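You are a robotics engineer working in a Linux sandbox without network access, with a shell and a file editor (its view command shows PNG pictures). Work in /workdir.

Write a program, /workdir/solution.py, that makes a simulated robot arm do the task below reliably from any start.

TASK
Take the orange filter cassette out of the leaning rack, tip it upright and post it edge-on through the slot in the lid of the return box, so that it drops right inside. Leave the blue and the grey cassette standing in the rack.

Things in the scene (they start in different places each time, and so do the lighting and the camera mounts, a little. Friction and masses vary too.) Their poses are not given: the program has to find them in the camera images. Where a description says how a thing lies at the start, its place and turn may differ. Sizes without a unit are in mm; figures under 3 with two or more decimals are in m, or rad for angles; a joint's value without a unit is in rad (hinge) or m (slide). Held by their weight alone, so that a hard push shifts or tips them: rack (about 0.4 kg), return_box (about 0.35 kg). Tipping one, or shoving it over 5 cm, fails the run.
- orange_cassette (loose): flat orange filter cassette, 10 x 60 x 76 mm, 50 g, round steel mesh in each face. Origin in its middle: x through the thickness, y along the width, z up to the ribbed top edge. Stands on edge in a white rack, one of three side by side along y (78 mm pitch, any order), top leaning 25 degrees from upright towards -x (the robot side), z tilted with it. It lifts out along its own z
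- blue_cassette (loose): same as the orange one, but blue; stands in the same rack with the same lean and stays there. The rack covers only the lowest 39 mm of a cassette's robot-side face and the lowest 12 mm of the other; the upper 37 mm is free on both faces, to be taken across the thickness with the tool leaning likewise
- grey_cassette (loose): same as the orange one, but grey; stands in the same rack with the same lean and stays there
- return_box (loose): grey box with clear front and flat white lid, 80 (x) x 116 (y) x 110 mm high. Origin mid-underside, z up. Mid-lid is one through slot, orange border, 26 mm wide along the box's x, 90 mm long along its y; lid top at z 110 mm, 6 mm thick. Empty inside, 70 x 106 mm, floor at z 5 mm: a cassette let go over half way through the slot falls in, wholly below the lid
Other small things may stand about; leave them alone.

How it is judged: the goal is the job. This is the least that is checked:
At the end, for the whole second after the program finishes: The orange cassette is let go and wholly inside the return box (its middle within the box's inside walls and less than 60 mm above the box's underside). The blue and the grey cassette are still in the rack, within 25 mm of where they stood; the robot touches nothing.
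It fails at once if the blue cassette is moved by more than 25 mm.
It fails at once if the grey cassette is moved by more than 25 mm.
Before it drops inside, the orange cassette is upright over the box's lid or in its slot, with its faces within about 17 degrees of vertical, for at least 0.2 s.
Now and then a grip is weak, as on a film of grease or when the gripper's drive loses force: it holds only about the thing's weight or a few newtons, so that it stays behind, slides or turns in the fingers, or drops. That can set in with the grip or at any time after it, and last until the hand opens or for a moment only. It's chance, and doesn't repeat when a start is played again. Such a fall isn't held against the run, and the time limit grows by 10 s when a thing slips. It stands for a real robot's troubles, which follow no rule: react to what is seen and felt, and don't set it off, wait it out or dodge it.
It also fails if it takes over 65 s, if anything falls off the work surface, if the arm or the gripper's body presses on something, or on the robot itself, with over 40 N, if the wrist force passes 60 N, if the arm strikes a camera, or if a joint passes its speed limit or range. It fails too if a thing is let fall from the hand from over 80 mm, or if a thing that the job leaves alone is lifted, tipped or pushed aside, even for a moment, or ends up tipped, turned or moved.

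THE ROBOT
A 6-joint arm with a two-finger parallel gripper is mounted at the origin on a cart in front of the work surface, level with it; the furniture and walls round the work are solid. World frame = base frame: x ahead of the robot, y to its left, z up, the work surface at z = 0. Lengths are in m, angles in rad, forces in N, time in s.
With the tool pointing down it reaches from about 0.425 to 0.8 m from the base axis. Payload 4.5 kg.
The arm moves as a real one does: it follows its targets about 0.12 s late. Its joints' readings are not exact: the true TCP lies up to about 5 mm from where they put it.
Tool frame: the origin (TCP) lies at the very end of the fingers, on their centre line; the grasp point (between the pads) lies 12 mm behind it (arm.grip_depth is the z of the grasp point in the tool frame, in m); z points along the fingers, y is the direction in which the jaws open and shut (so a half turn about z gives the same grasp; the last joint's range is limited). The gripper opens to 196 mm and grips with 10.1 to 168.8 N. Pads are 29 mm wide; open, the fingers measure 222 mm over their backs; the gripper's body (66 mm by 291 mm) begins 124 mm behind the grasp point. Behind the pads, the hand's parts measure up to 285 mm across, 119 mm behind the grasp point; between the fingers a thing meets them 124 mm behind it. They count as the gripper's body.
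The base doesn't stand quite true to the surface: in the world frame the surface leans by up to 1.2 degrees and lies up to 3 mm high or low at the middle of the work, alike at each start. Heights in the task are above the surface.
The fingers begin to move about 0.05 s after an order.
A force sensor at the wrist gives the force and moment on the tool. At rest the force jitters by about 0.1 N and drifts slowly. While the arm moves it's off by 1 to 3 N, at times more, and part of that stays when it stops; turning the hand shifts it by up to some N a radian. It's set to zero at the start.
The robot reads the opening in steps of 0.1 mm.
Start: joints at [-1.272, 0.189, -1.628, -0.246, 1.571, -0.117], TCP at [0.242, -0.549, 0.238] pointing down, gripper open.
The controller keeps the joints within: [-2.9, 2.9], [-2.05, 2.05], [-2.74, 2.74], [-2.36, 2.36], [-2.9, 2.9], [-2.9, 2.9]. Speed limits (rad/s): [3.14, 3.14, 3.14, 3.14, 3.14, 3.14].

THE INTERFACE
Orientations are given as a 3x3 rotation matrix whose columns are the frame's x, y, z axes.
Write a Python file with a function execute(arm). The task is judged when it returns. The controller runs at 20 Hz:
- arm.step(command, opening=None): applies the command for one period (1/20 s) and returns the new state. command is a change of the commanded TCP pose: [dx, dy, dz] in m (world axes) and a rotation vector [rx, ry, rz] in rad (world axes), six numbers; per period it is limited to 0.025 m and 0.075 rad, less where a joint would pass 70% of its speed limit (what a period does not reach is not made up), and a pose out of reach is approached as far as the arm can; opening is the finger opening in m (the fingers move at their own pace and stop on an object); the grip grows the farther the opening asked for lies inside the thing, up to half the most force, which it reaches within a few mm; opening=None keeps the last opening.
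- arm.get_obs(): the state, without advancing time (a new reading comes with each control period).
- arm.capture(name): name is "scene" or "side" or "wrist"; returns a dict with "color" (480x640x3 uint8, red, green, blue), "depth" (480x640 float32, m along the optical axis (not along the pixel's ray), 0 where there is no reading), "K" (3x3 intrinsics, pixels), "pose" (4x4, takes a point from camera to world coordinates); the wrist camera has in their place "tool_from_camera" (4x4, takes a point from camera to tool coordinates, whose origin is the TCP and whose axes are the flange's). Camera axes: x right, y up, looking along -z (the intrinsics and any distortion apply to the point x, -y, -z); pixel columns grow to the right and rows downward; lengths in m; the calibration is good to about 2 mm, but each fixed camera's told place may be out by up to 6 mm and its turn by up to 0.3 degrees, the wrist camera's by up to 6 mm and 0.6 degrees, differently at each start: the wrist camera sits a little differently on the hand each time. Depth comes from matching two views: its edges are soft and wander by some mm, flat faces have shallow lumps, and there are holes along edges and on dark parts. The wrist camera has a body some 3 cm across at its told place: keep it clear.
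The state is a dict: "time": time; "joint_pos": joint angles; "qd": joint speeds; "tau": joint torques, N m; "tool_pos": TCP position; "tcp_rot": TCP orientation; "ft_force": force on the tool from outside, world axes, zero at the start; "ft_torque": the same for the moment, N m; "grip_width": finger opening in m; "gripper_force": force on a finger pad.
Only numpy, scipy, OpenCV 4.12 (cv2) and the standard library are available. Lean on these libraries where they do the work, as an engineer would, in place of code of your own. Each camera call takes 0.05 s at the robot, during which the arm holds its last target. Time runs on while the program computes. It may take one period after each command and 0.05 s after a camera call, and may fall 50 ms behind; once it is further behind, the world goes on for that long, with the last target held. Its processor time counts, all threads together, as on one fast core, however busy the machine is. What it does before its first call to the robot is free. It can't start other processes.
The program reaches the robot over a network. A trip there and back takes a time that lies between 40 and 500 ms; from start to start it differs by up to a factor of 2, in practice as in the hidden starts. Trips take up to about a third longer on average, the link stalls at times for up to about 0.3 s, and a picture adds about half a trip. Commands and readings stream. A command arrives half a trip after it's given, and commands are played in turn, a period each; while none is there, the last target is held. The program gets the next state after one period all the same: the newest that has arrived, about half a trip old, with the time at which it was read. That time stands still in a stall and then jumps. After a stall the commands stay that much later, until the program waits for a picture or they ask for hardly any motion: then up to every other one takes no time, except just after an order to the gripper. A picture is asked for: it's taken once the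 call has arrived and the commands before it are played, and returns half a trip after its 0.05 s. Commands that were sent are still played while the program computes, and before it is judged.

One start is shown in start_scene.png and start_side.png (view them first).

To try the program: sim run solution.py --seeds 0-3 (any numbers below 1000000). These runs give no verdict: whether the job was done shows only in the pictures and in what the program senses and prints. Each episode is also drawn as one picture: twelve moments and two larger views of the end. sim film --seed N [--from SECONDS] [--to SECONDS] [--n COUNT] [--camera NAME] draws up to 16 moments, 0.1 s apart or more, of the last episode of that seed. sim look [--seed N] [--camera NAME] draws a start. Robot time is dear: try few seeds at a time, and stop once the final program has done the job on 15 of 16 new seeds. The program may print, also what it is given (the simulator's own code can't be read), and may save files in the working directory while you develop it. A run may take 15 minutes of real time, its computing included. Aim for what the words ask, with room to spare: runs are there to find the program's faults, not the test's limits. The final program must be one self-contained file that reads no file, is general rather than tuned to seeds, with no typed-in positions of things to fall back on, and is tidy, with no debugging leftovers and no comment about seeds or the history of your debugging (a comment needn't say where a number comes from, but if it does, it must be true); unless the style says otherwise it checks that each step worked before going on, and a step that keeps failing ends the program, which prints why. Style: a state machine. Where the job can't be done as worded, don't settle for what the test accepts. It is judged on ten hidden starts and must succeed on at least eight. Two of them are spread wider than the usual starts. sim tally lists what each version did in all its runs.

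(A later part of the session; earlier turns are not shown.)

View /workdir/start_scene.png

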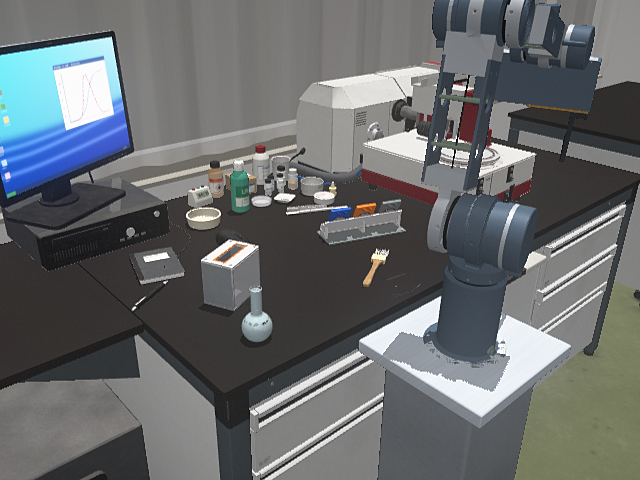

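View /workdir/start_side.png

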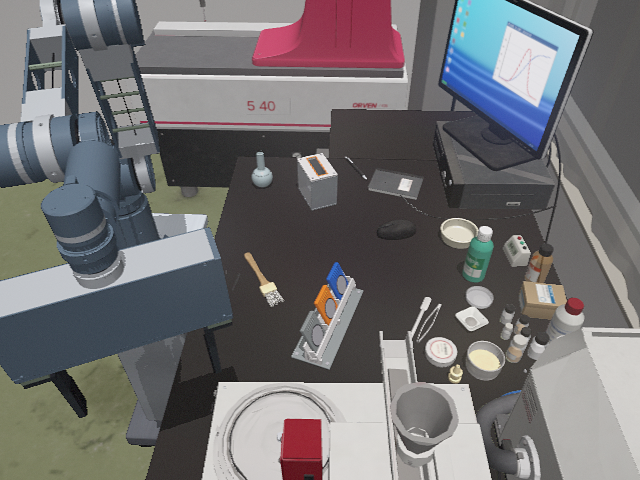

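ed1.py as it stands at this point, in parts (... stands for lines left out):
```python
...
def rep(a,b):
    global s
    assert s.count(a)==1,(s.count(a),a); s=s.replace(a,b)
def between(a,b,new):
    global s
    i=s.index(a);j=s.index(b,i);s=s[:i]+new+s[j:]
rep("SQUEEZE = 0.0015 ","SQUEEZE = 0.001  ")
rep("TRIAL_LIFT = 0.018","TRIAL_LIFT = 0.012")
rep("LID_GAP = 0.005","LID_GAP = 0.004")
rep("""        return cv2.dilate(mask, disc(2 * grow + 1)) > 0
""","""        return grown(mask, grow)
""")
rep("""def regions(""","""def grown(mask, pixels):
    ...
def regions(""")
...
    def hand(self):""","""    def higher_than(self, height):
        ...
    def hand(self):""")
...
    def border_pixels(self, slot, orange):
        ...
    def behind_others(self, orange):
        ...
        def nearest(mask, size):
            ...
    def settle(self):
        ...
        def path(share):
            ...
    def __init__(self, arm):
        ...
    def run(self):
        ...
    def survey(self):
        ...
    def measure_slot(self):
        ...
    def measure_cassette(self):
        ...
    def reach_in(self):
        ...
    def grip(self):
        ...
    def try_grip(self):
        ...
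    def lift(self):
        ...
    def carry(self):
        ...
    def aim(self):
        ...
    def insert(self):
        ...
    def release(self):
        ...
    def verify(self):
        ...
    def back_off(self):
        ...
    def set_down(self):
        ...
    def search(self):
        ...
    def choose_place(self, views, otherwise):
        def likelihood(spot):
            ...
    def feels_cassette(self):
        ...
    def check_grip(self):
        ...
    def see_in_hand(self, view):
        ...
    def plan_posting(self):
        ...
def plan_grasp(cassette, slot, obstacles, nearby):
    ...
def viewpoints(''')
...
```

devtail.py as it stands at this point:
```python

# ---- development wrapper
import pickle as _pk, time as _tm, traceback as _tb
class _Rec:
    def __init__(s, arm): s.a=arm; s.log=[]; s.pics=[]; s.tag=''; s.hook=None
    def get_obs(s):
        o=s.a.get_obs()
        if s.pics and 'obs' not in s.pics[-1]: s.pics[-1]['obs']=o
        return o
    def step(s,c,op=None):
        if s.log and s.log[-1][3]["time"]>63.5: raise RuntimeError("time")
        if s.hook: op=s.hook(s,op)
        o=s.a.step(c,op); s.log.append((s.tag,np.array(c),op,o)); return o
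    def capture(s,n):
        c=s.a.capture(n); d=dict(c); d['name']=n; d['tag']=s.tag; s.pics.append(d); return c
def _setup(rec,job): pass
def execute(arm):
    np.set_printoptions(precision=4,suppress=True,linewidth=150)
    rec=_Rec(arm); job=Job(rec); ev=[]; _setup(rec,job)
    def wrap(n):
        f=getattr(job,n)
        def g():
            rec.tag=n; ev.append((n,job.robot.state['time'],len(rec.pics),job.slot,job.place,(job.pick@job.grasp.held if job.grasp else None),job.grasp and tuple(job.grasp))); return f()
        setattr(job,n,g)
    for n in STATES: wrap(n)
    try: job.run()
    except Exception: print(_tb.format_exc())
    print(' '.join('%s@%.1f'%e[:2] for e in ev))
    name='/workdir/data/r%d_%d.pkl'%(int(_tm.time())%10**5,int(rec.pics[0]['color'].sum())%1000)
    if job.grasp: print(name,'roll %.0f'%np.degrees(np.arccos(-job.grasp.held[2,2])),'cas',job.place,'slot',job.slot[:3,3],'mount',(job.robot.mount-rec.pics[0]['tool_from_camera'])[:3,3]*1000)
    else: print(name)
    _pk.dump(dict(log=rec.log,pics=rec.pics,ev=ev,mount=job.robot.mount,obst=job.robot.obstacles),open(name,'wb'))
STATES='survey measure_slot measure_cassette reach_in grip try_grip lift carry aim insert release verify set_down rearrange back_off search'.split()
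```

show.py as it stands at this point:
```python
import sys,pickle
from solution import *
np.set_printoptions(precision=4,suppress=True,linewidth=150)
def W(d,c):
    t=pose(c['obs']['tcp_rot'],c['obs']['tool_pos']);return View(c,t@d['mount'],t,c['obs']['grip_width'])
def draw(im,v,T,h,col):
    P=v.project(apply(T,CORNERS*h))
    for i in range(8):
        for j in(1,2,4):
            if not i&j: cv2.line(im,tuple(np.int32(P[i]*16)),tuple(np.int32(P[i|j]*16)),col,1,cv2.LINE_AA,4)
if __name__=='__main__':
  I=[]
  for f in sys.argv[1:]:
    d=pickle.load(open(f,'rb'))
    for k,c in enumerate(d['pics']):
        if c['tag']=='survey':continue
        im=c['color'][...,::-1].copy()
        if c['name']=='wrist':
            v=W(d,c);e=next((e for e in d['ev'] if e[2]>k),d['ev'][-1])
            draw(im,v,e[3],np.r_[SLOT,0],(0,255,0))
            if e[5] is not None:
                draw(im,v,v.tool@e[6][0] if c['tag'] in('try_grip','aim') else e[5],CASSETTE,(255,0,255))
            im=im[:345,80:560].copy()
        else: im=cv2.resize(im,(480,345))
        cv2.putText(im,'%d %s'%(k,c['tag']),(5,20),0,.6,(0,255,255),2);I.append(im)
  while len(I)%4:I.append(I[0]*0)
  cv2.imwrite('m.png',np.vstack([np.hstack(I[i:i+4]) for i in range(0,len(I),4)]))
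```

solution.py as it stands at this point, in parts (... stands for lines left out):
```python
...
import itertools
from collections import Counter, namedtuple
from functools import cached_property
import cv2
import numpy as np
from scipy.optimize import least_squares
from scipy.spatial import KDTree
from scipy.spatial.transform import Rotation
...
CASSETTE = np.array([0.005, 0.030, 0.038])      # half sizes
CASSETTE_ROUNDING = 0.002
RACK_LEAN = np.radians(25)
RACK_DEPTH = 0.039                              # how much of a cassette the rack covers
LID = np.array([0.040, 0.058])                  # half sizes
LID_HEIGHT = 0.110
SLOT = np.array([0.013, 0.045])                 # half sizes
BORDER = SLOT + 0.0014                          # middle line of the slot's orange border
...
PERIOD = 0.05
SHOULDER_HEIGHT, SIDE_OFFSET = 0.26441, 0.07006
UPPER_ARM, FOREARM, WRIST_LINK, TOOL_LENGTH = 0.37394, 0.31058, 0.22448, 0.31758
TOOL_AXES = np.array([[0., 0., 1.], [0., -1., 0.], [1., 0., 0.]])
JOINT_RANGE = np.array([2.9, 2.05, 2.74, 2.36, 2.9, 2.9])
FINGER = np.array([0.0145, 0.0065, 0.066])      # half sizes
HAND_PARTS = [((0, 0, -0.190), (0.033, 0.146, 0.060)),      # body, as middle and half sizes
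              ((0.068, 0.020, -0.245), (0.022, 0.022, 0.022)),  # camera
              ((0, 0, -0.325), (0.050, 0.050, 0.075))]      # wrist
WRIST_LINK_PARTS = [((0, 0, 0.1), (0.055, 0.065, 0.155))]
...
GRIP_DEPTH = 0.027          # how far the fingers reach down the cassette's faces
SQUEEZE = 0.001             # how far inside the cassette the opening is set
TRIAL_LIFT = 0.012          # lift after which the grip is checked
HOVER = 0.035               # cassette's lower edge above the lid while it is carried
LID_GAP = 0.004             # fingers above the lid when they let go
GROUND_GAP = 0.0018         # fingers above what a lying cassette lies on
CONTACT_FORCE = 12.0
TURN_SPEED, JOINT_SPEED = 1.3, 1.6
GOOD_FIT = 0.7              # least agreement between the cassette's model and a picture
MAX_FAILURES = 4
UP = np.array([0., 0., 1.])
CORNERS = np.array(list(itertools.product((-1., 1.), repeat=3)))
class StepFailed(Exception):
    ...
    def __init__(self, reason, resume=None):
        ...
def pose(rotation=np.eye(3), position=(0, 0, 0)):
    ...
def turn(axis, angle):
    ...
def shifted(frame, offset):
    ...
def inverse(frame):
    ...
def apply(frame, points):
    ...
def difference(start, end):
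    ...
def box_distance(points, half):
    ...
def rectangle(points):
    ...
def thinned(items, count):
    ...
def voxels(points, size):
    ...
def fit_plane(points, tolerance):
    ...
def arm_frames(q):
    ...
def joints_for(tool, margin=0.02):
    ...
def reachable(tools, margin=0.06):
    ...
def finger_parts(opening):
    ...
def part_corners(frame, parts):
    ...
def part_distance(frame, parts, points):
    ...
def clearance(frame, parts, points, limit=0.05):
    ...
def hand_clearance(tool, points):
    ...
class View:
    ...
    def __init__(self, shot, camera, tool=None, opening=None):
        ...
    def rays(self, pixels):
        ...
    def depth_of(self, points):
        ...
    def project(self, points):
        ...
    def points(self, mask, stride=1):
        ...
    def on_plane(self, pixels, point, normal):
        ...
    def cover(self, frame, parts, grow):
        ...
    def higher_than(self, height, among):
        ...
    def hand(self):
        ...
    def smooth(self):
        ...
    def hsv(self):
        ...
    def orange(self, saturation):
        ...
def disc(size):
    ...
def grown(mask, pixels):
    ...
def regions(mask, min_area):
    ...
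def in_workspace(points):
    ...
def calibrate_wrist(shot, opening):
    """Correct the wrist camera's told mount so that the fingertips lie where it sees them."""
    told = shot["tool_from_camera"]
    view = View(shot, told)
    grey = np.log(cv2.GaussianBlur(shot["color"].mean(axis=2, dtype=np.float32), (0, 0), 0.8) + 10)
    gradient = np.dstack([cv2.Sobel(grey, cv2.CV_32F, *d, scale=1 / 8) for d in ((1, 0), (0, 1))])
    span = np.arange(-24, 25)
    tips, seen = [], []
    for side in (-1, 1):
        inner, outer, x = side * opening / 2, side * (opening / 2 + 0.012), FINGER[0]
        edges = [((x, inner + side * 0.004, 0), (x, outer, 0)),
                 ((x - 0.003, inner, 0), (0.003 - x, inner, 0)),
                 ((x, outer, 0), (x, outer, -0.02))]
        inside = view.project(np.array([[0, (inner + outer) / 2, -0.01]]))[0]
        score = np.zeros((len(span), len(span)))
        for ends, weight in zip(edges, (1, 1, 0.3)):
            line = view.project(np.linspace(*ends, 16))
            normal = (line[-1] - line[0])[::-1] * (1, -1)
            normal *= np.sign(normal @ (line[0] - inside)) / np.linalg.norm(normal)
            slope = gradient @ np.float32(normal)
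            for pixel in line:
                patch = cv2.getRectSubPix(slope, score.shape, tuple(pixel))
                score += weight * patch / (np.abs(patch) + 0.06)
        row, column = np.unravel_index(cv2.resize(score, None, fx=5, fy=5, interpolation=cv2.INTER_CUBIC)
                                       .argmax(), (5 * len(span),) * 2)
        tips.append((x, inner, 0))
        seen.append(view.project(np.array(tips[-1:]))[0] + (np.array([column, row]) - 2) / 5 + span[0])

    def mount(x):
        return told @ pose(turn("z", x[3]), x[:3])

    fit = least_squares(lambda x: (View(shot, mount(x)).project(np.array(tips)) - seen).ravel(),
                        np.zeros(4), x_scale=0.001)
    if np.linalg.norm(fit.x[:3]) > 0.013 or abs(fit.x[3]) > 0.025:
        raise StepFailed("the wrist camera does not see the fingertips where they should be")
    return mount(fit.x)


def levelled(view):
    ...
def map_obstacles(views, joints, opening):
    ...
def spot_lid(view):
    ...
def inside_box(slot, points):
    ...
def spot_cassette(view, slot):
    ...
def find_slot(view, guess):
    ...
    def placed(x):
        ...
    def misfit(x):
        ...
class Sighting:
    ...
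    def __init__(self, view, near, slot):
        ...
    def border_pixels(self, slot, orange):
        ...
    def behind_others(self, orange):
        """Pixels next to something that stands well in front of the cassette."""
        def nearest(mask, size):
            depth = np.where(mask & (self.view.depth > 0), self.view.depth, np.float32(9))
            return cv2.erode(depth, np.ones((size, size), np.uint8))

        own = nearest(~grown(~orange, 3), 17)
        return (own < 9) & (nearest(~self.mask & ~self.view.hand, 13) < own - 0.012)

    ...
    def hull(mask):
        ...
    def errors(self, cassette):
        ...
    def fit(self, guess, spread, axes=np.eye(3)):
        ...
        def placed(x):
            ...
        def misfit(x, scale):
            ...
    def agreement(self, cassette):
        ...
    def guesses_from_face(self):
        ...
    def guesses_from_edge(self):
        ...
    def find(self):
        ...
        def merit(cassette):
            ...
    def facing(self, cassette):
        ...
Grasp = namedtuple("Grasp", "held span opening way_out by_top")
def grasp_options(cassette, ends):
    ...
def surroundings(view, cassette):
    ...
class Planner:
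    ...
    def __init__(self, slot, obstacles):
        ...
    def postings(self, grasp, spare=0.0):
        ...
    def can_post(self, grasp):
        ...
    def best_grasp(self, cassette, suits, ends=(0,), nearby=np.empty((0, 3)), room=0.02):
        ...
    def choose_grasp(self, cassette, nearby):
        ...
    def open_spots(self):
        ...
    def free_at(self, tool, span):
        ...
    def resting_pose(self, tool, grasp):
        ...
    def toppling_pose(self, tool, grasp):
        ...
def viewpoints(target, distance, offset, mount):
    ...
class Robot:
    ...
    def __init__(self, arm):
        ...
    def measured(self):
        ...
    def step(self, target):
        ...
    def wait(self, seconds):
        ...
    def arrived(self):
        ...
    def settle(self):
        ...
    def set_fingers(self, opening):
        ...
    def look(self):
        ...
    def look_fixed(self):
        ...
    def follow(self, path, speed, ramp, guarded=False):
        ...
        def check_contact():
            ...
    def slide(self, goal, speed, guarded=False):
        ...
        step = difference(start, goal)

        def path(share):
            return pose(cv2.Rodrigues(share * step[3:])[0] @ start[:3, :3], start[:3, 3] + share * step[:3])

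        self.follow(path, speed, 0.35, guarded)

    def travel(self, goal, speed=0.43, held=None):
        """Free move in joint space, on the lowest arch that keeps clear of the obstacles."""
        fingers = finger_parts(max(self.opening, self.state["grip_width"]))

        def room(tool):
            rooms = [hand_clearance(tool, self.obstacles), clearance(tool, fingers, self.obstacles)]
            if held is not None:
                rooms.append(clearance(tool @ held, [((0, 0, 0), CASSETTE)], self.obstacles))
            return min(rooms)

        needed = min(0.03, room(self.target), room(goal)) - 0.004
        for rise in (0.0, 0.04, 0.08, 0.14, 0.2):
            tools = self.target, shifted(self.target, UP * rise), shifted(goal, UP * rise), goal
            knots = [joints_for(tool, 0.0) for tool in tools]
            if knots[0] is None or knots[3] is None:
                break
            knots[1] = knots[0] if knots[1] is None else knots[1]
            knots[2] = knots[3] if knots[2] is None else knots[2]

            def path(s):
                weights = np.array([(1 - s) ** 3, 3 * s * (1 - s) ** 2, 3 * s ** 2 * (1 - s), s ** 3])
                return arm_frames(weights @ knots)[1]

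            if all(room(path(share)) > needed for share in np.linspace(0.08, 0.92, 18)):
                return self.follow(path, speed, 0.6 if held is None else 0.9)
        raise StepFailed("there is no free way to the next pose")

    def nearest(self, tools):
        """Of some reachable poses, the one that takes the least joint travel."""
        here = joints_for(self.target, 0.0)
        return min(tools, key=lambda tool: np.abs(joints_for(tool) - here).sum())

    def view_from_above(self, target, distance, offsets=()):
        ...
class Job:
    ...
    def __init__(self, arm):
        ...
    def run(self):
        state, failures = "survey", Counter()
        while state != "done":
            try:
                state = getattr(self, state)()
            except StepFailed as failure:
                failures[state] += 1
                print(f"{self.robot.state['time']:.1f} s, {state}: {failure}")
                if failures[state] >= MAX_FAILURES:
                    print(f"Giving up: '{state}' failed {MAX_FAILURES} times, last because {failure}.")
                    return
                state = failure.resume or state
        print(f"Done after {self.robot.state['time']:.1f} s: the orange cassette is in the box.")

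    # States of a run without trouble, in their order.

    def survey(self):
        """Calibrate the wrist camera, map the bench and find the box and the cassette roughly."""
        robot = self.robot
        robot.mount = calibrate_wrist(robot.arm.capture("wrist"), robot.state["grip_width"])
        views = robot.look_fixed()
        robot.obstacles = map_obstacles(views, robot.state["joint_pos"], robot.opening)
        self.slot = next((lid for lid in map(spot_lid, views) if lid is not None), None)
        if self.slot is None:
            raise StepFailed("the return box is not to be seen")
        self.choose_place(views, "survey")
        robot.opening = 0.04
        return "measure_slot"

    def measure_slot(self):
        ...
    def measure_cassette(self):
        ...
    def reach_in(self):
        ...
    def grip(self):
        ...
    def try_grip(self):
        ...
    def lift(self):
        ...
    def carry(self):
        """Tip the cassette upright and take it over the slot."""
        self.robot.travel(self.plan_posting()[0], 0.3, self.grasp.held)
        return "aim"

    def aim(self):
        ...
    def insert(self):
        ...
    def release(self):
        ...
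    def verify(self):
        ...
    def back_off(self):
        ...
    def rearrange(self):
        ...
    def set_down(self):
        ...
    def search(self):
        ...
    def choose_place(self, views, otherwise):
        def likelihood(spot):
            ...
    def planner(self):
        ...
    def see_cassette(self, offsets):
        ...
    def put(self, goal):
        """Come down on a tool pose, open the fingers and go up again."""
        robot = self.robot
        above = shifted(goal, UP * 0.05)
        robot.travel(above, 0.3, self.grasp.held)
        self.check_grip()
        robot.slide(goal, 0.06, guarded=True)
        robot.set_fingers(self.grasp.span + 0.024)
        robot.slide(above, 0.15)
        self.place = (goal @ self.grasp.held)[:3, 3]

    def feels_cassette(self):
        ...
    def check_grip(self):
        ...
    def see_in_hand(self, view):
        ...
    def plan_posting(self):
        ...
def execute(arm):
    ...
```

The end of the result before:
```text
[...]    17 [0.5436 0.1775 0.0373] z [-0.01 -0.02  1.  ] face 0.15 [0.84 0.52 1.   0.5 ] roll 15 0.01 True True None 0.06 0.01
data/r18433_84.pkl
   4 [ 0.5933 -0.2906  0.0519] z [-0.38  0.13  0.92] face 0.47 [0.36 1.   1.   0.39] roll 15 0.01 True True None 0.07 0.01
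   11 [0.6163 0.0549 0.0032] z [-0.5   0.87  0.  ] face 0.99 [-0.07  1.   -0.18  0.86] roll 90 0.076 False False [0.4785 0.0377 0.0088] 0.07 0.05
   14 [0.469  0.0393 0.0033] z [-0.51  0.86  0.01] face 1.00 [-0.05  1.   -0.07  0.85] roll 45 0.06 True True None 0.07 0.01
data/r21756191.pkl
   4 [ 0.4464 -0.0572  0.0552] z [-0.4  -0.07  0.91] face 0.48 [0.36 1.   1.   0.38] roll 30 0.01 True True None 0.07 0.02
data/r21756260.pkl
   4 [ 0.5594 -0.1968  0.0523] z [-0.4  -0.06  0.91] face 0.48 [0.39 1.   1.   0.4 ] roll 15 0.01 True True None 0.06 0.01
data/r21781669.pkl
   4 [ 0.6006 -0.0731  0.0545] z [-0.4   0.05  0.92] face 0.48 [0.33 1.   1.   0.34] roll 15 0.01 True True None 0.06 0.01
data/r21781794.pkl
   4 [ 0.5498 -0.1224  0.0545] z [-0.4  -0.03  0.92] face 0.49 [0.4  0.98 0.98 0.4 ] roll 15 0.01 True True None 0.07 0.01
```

```bash
cd /workdir; mkdir -p old; mv data/r*.pkl old/; (cat solution.py devtail.py drop.py; echo "DROP0,DROPN=25,1") > dev.py; sim run dev.py --seeds 5;  (cat solution.py devtail.py drop.py; echo "DROP0,DROPN=1,40") > dev.py; sim run dev.py --seeds 9-11
```

```text
seed 5: ran (65.14 s, 0.95 s of it while the program computed)
  peaks (forces smoothed over 0.04 s; joint_speed as a share of its limit): {'wrist_N': 4.18, 'joint_speed': 0.49}
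  printed:
    drop at step 25 [0.606  0.0009 0.1737]
    18.2 s, aim: the cassette has left the fingers
    Traceback (most recent call last):
      File "/workdir/dev.py", line 1147, in execute
        try: job.run()
             ~~~~~~~^^
      File "/workdir/dev.py", line 886, in run
        state = getattr(self, state)()
      File "/workdir/dev.py", line 1144, in g
        rec.tag=n; ev.append((n,job.robot.state['time'],len(rec.pics),job.slot,job.place,(job.pick@job.grasp.held if job.grasp else None),job.grasp and tuple(job.grasp))); return f()
                                                                                                                                                                                   ~^^
      File "/workdir/dev.py", line 988, in aim
        robot.slide(over, 0.06)
        ~~~~~~~~~~~^^^^^^^^^^^^
      File "/workdir/dev.py", line 821, in slide
        self.follow(path, speed, 0.35, guarded)
        ~~~~~~~~~~~^^^^^^^^^^^^^^^^^^^^^^^^^^^^
      File "/workdir/dev.py", line 807, in follow
        self.step(trail[-1])
        ~~~~~~~~~^^^^^^^^^^^
      File "/workdir/dev.py", line 742, in step
        self.state = self.arm.step(difference(self.target, target), self.opening)
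                     ~~~~~~~~~~~~~^^^^^^^^^^^^^^^^^^^^^^^^^^^^^^^^^^^^^^^^^^^^^^^
      File "/workdir/dev.py", line 1132, in step
        if s.log and s.log[-1][3]["time"]>63.5: raise RuntimeError("time")
                                                ^^^^^^^^^^^^^^^^^^^^^^^^^^
    RuntimeError: time
    
    survey@0.0 measure_slot@0.0 measure_cassette@4.7 reach_in@8.9 grip@11.5 try_grip@12.3 lift@13.7 carry@15.2 aim@17.5 back_off@18.2 search@18.2 measure_cassette@19.9 reach_in@23.9 grip@26.3 try_grip@27.1 lift@28.5 rearrange@29.9 measure_cassette@34.6 reach_in@37.9 grip@40.3 try_grip@41.0 lift@42.4 rearrange@43.8 measure_cassette@49.0 reach_in@54.5 grip@57.1 try_grip@57.9 lift@59.3 carry@60.9 aim@62.6
    /workdir/data/r18777_425.pkl roll 15 cas [ 0.4373 -0.006   0.0374] slot [0.5705 0.1741 0.1099] mount [-4.0963 -2.2059 -0.7789]
seed 5 drawn, picture: /workdir/pics/film_16_5.png
1 run
seed 9: ran (35.12 s, 0.98 s of it while the program computed)
  peaks (forces smoothed over 0.04 s; joint_speed as a share of its limit): {'wrist_N': 3.03, 'joint_speed': 0.51}
  printed:
    drop at step 15 [0.4664 0.003  0.1958]
    19.0 s, aim: the cassette has left the fingers
    33.0 s, rearrange: there is no free way to the next pose
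    33.0 s, rearrange: there is no free way to the next pose
    33.0 s, rearrange: there is no free way to the next pose
    33.0 s, rearrange: there is no free way to the next pose
    Giving up: 'rearrange' failed 4 times, last because there is no free way to the next pose.
    survey@0.0 measure_slot@0.0 measure_cassette@4.9 reach_in@8.6 grip@11.3 try_grip@12.1 lift@13.6 carry@15.1 aim@18.2 back_off@19.0 search@19.0 measure_cassette@21.4 reach_in@26.8 grip@29.3 try_grip@30.1 lift@31.6 rearrange@33.0 rearrange@33.0 rearrange@33.0 rearrange@33.0
    /workdir/data/r18811_287.pkl roll 90 cas [0.2927 0.0931 0.0053] slot [0.4461 0.1432 0.1105] mount [-0.2902 -3.3102  2.3948]
seed 10: ran (44.76 s, 0.33 s of it while the program computed)
  peaks (forces smoothed over 0.04 s; joint_speed as a share of its limit): {'wrist_N': 3.14, 'joint_speed': 0.5}
  printed:
    drop at step 15 [ 0.5296 -0.2047  0.1663]
    20.2 s, aim: the cassette has left the fingers
    Done after 43.3 s: the orange cassette is in the box.
    survey@0.0 measure_slot@0.0 measure_cassette@5.3 reach_in@9.9 grip@12.6 try_grip@13.4 lift@14.8 carry@16.4 aim@19.4 back_off@20.2 search@20.2 measure_cassette@22.2 reach_in@26.7 grip@29.2 try_grip@30.0 lift@31.5 carry@32.9 aim@35.7 insert@37.0 release@39.9 verify@41.2
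    /workdir/data/r18822_607.pkl roll 29 cas [ 0.5931 -0.1077  0.0026] slot [0.505  0.3268 0.1116] mount [ 1.708   3.6518 -1.993 ]
seed 11: ran (3.72 s)
  peaks (forces smoothed over 0.04 s; joint_speed as a share of its limit): {'wrist_N': 0.03, 'joint_speed': 0.0}
  printed:
    0.0 s, survey: the wrist camera does not see the fingertips where they should be
    0.0 s, survey: the wrist camera does not see the fingertips where they should be
    0.0 s, survey: the wrist camera does not see the fingertips where they should be
    0.0 s, survey: the wrist camera does not see the fingertips where they should be
    Giving up: 'survey' failed 4 times, last because the wrist camera does not see the fingertips where they should be.
    survey@0.0 survey@0.0 survey@0.0 survey@0.0
    /workdir/data/r18787_50.pkl
seed 9 drawn, picture: /workdir/pics/film_19_9.png
seed 10 drawn, picture: /workdir/pics/film_19_10.png
3 run
```

```bash
cd /workdir; wc -l solution.py; grep -n "^def \|^class " solution.py | tr '\n' ' ' | cut -c1-2500; python3 -c "
from show import *
import glob
I=[]
for f in ['data/r18787_50.pkl','data/r18811_287.pkl','data/r18822_607.pkl','data/r18777_425.pkl']:
    c=pickle.load(open(f,'rb'))['pics'][0]
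    a=np.hstack([c['color'][220:340,0:120],c['color'][220:340,440:560]])[...,::-1];a=np.uint8(255*(a/255.)**.5)
    dd=np.hstack([c['depth'][220:340,0:120],c['depth'][220:340,440:560]]);b=cv2.applyColorMap(np.clip((dd-.18)/.2*255,0,255).astype(np.uint8),cv2.COLORMAP_JET);b[dd==0]=0
    I.append(cv2.resize(np.hstack([a,b]),None,fx=3,fy=3,interpolation=0))
cv2.imwrite('m2.png',np.vstack(I))
"; python3 show.py data/r18811_287.pkl
```

View /workdir/m2.png

View /workdir/pics/film_19_9.png

```text
1121 solution.py
59:class StepFailed(Exception): 69:def pose(rotation=np.eye(3), position=(0, 0, 0)): 75:def turn(axis, angle): 79:def shifted(frame, offset): 83:def inverse(frame): 87:def apply(frame, points): 91:def difference(start, end): 97:def box_distance(points, half): 103:def rectangle(points): 110:def thinned(items, count): 114:def voxels(points, size): 119:def fit_plane(points, tolerance): 132:def arm_frames(q): 142:def joints_for(tool, margin=0.02): 165:def reachable(tools, margin=0.06): 175:def finger_parts(opening): 179:def part_corners(frame, parts): 183:def part_distance(frame, parts, points): 188:def clearance(frame, parts, points, limit=0.05): 196:def hand_clearance(tool, points): 208:class View: 277:def disc(size): 281:def grown(mask, pixels): 285:def regions(mask, min_area): 290:def in_workspace(points): 295:def calibrate_wrist(shot, opening): 333:def levelled(view): 345:def map_obstacles(views, joints, opening): 361:def spot_lid(view): 376:def inside_box(slot, points): 381:def spot_cassette(view, slot): 396:def find_slot(view, guess): 429:class Sighting: 577:def grasp_options(cassette, ends): 615:def surroundings(view, cassette): 624:class Planner: 716:def viewpoints(target, distance, offset, mount): 727:class Robot: 869:class Job: 1120:def execute(arm):
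```

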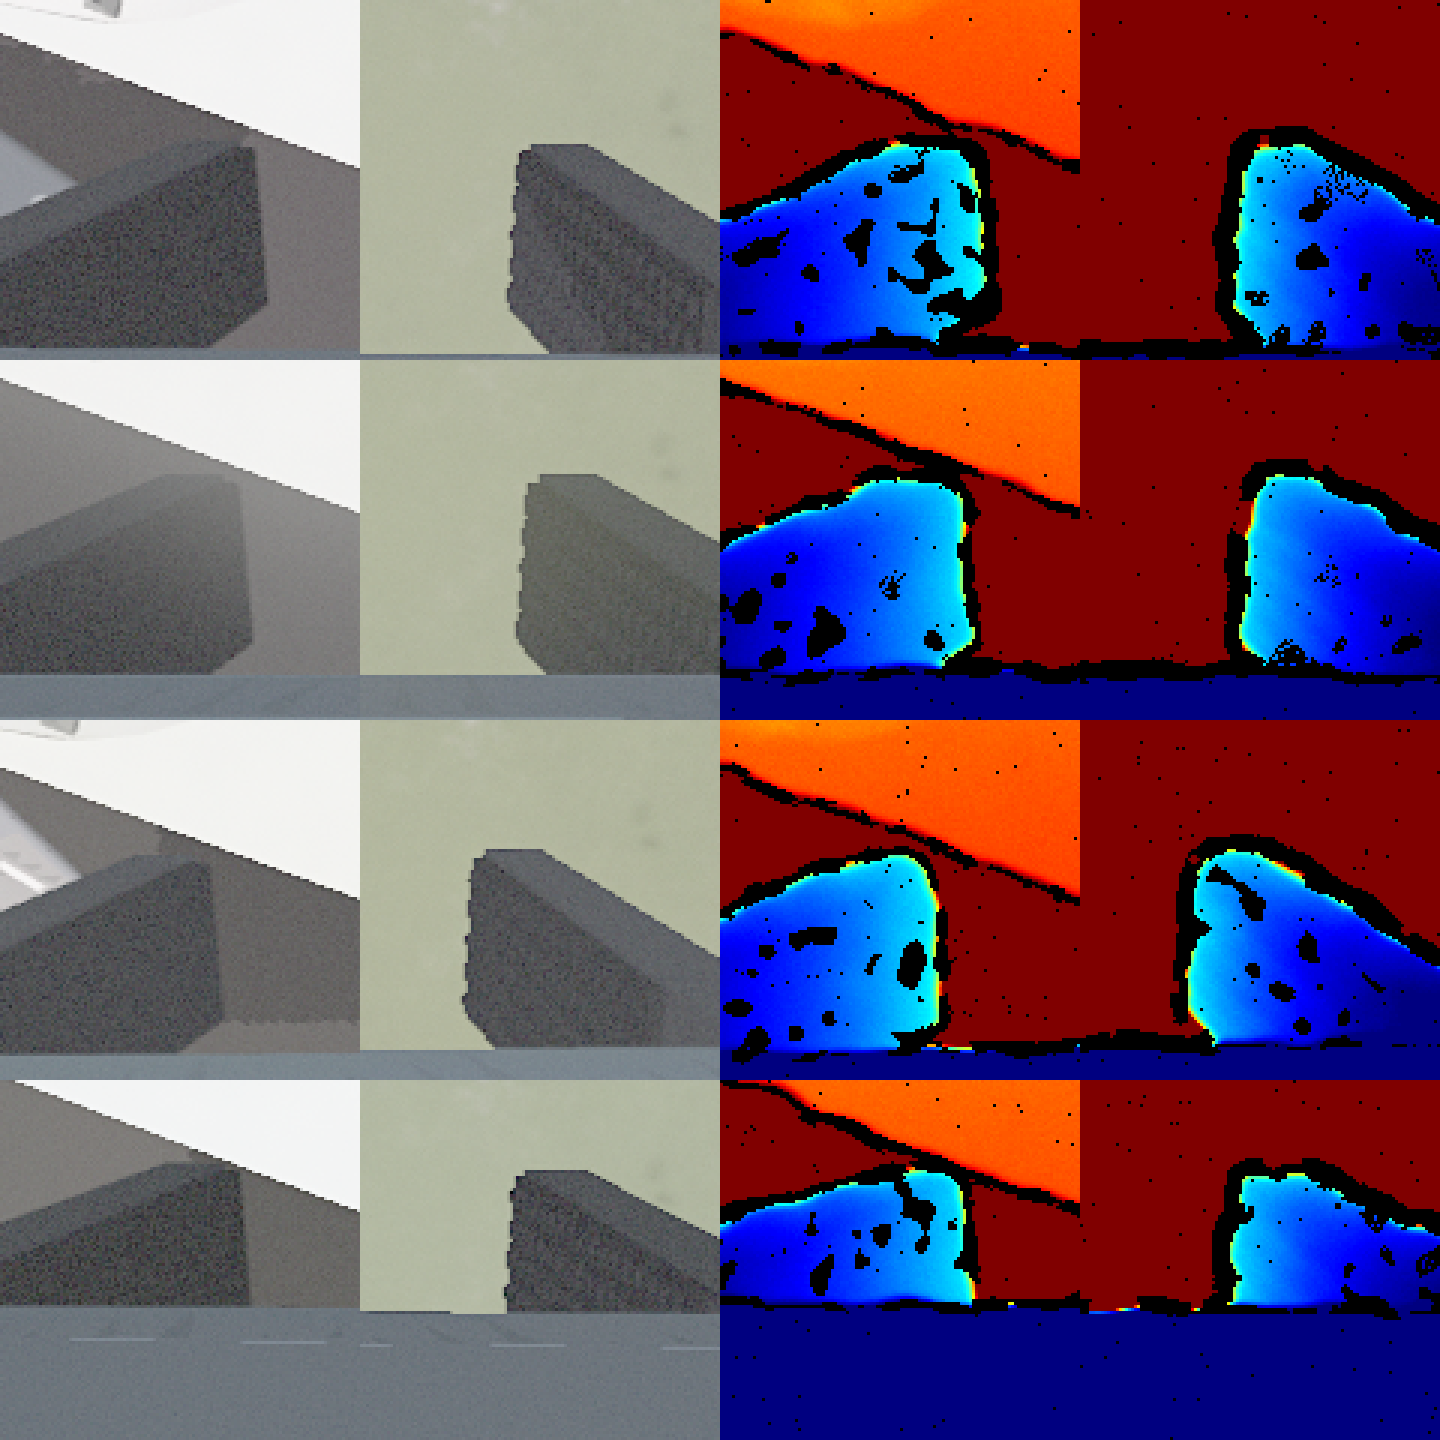

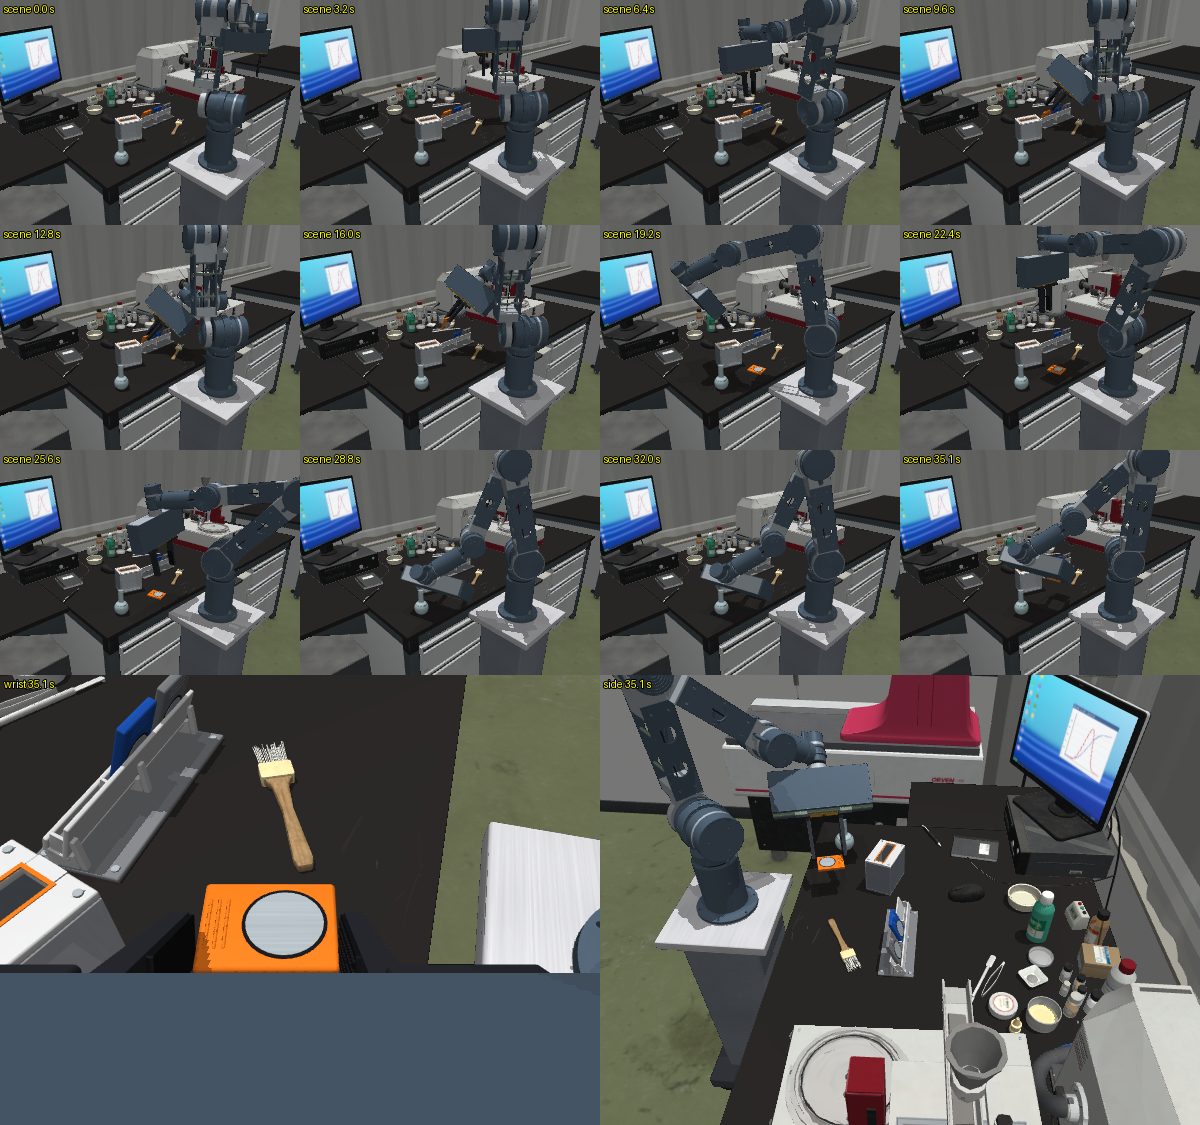

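```bash
cd /workdir; cp solution.py prev.py; cat > ed5.py <<'E'
exec(open('ed1.py').read().split('rep("SQUEEZE')[0])
between("def calibrate_wrist","    def mount(x)",'''def fingertip_scores(view, side, opening, reach):
    """How well a fingertip's outline matches the picture at each shift of up to `reach` pixels."""
    red, _, blue = cv2.split(np.log(cv2.GaussianBlur(np.float32(view.color), (0, 0), 0.9) + 10))
    lightness = 2 * red - blue      # the fingers are dark and bluish
    gradient = np.dstack([cv2.Sobel(lightness, cv2.CV_32F, *d, scale=1 / 8) for d in ((1, 0), (0, 1))])
    far = np.float32(np.sign(view.depth - view.depth_of(np.zeros(3)) - 0.03) * (view.depth > 0))
    inner, outer, x = side * opening / 2, side * (opening / 2 + 0.012), FINGER[0]
    edges = [((x, inner + side * 0.004, 0), (x, outer, 0)),     # the finger's end
             ((x - 0.003, inner, 0), (-0.006, inner, 0)),       # the pad's end
             ((x, outer, 0), (x, outer, -0.02))]                # the finger's back
    inside = view.project(np.array([[0, (inner + outer) / 2, -0.01]]))[0]
    score = np.zeros((2 * reach + 1,) * 2, np.float32)
    for ends, weight in zip(edges, (1, 1, 0.3)):
        line = view.project(np.linspace(*ends, 16))
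        normal = (line[-1] - line[0])[::-1] * (1, -1)
        normal *= np.sign(normal @ (line[0] - inside)) / np.linalg.norm(normal)
        slope = gradient @ np.float32(normal)
        for pixel in line:
            edge, beyond, within = (cv2.getRectSubPix(image, score.shape, tuple(pixel + step * normal))
                                    for image, step in ((slope, 0), (far, 7), (far, -4)))
            score += weight * (edge / (np.abs(edge) + 0.06) + np.minimum(beyond, 0) - np.maximum(within, 0))
    return score


def calibrate_wrist(shot, opening):
    """Correct the wrist camera's told mount so that the fingertips lie where it sees them."""
    told, reach, zoom = shot["tool_from_camera"], 24, 5
    view = View(shot, told)
    scores = [cv2.resize(fingertip_scores(view, side, opening, reach), None, fx=zoom, fy=zoom,
                         interpolation=cv2.INTER_CUBIC) for side in (-1, 1)]
    rows = np.arange(len(scores[0]))
    tilted = np.abs(rows[:, None] - rows) > 6 * zoom        # both tips are at nearly the same row
    pairs = scores[0].max(axis=1)[:, None] + scores[1].max(axis=1) - 1e3 * tilted
    best = [(score[row].argmax(), row) for score, row in zip(scores, np.unravel_index(pairs.argmax(), pairs.shape))]
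    tips = np.array([(FINGER[0], side * opening / 2, 0) for side in (-1, 1)])
    seen = view.project(tips) + (np.array(best) - zoom // 2) / zoom - reach

''')
rep("project(np.array(tips))","project(tips)")
rep("    best = [(score[row].argmax(), row) for score, row in zip(scores, np.unravel_index(pairs.argmax(), pairs.shape))]\n",
"    best_rows = np.unravel_index(pairs.argmax(), pairs.shape)\n    best = [(score[row].argmax(), row) for score, row in zip(scores, best_rows)]\n")
rep("if np.linalg.norm(fit.x[:3]) > 0.013 or abs(fit.x[3]) > 0.025:","if np.linalg.norm(fit.x[:3]) > 0.013 or min(score.max() for score in scores) < 0:")
rep('state, failures = "survey"','state, failures = "calibrate"')
between("    def survey(self)","        views = robot.look_fixed()",'''    def calibrate(self):
        robot = self.robot
        try:
            robot.mount = calibrate_wrist(robot.arm.capture("wrist"), robot.arm.get_obs()["grip_width"])
        except StepFailed:
            robot.set_fingers(robot.opening - 0.03)     # show the tips against another background
            robot.wait(0.3)
            raise
        return "survey"

    def survey(self):
        """Map the bench and find the box and the cassette roughly."""
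        robot = self.robot
''')
between("    def travel(","    def nearest",'''    def arch(self, start, goal, held):
        """The lowest arch in joint space between two poses that keeps clear of the obstacles, or None."""
        fingers = finger_parts(max(self.opening, self.state["grip_width"]))

        def room(tool):
            rooms = [hand_clearance(tool, self.obstacles), clearance(tool, fingers, self.obstacles)]
            if held is not None:
                rooms.append(clearance(tool @ held, [((0, 0, 0), CASSETTE)], self.obstacles))
            return min(rooms)

        def path(s):
            weights = np.array([(1 - s) ** 3, 3 * s * (1 - s) ** 2, 3 * s ** 2 * (1 - s), s ** 3])
            return arm_frames(weights @ knots)[1]

        first, last = joints_for(start, 0.0), joints_for(goal, 0.0)
        if first is None or last is None:
            return None
        needed = min(0.03, room(start), room(goal)) - 0.004
        knots = np.array([first, first, last, last])
        for rise in (0.0, 0.04, 0.08, 0.14, 0.2):
            for index, tool in ((1, start), (2, goal)):
                raised = joints_for(shifted(tool, UP * rise))
                if raised is not None:
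                    knots[index] = raised
            if all(room(path(share)) > needed for share in np.linspace(0.08, 0.92, 18)):
                return path
        return None

    def routes(self, goal):
        """Lists of poses to pass: straight to the goal, or first to where the hand is free to turn."""
        yield [self.target, goal]
        first, last = joints_for(self.target, 0.0), joints_for(goal, 0.0)
        if first is not None and last is not None:
            upright = joints_for(pose(turn("x", np.pi), (0.55, 0, 0.28)))
            high = [arm_frames(np.r_[q[0], upright[1:5], q[5]])[1] for q in (first, last)]
            for stops in (high[:1], high[1:], high):
                yield [self.target, *stops, goal]

    def travel(self, goal, held=None):
        """Free move round the obstacles, gentler with the cassette in the hand."""
        speed, ramp = (0.43, 0.6) if held is None else (0.24, 0.8)
        for route in self.routes(goal):
            paths = [self.arch(start, end, held) for start, end in zip(route, route[1:])]
            if all(paths):
                for path in paths:
                    self.follow(path, speed, ramp)
                return
        raise StepFailed("there is no free way to the next pose")

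''')
rep("[0], 0.3, self.grasp.held)","[0], self.grasp.held)")
rep("above, 0.3, self.grasp.held)","above, self.grasp.held)")
open('solution.py','w').write(s)
E
python3 ed5.py; sed -i "s/STATES='survey/STATES='calibrate survey/" devtail.py; sed -i "s/c\['tag'\]=='survey'/c['tag'] in('survey','calibrate')/" show.py
cat > t6.py <<'E'
from show import *
import glob,prev,time
for f in sorted(glob.glob('old/r*.pkl')+glob.glob('data/r*.pkl')):
    d=pickle.load(open(f,'rb'));c=d['pics'][0];T=c['tool_from_camera'];t=time.process_time()
    M=calibrate_wrist(c,.1965);t=time.process_time()-t
    print(f,difference(T,M)[[0,1,2,5]]*1000,None if d['mount'] is None else difference(d['mount'],M)[[0,1,2,5]]*1000,[round(float(fingertip_scores(View(c,T),s,.1965,24).max()),1) for s in(-1,1)],'%.2f'%t)
d=pickle.load(open('data/r18811_287.pkl','rb'));e=d['ev'][-1];o=d['log'][-1][3]
class A:
    def get_obs(s):return o
r=Robot(A());r.obstacles=d['obst'];g=Grasp(*e[6]);goal=shifted(Planner(e[3],d['obst']).resting_pose(r.target,g),UP*.05)
print(joints_for(r.target),joints_for(goal),goal[:3,3])
for route in r.routes(goal):print([r.arch(a,b,g.held) is not None for a,b in zip(route,route[1:])])
E
python3 t6.py
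```

```text
data/r18777_425.pkl [-3.8877 -2.2041 -0.7413 -5.2396] [0.2086 0.0018 0.0376 1.4296] [29.3, 32.9] 0.03
data/r18787_50.pkl [ 5.3275 -3.4394 -1.5966 -2.899 ] None [26.3, 32.6] 0.02
data/r18811_287.pkl [-0.3377 -3.5346  2.87    0.0049] [-0.0475 -0.2244  0.4752 -0.4713] [22.1, 31.0] 0.02
data/r18822_607.pkl [ 3.4935  3.8031 -1.826   4.3249] [ 1.7855  0.1513  0.1671 23.5723] [26.0, 32.3] 0.02
old/r17871_479.pkl [-0.9281 -0.692  -3.1748  6.7486] [ 0.0318 -0.0599  0.1318 -0.4854] [30.0, 31.3] 0.02
old/r17875_479.pkl [ 0.4792 -0.3169  4.2278  1.8817] [ 0.0921  0.0001  0.0178 -0.    ] [29.2, 32.5] 0.01
old/r18379_425.pkl [-3.8877 -2.2041 -0.7413 -5.2396] [0.2086 0.0018 0.0376 1.4296] [29.3, 32.9] 0.02
old/r18428_937.pkl [ 2.1622  0.7456  2.1415 -7.1016] [ 0.0272  0.0575 -0.1167 -0.0039] [30.2, 32.6] 0.02
old/r18433_84.pkl [1.1735 0.5788 2.5584 7.0874] [-0.0565  0.0034 -0.01    0.4726] [30.0, 32.8] 0.02
old/r21756191.pkl [3.1026 3.5444 1.8258 3.7938] [ 0.0581 -0.0044  0.0107 -0.4743] [28.2, 30.2] 0.02
old/r21756260.pkl [ 4.7971 -2.1269 -0.1909 -5.2732] [ 0.      0.     -0.     -0.0002] [29.2, 32.6] 0.02
old/r21781669.pkl [-0.9281 -0.692  -3.1748  6.7486] [ 0.0318 -0.0599  0.1318 -0.4854] [30.0, 31.3] 0.02
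old/r21781794.pkl [ 1.1291 -2.2918  5.7814  2.3388] [ 0.0286 -0.0591  0.1238 -0.4674] [30.1, 32.7] 0.02
[ 0.8251  0.0667 -2.4423 -0.3796  0.8467  2.3368] [-0.454   1.0159 -0.6707  0.6249  2.0843 -2.6486] [ 0.6432 -0.0623  0.0699]
[False]
[True, True]
[True, True]
[True, True, True]
```

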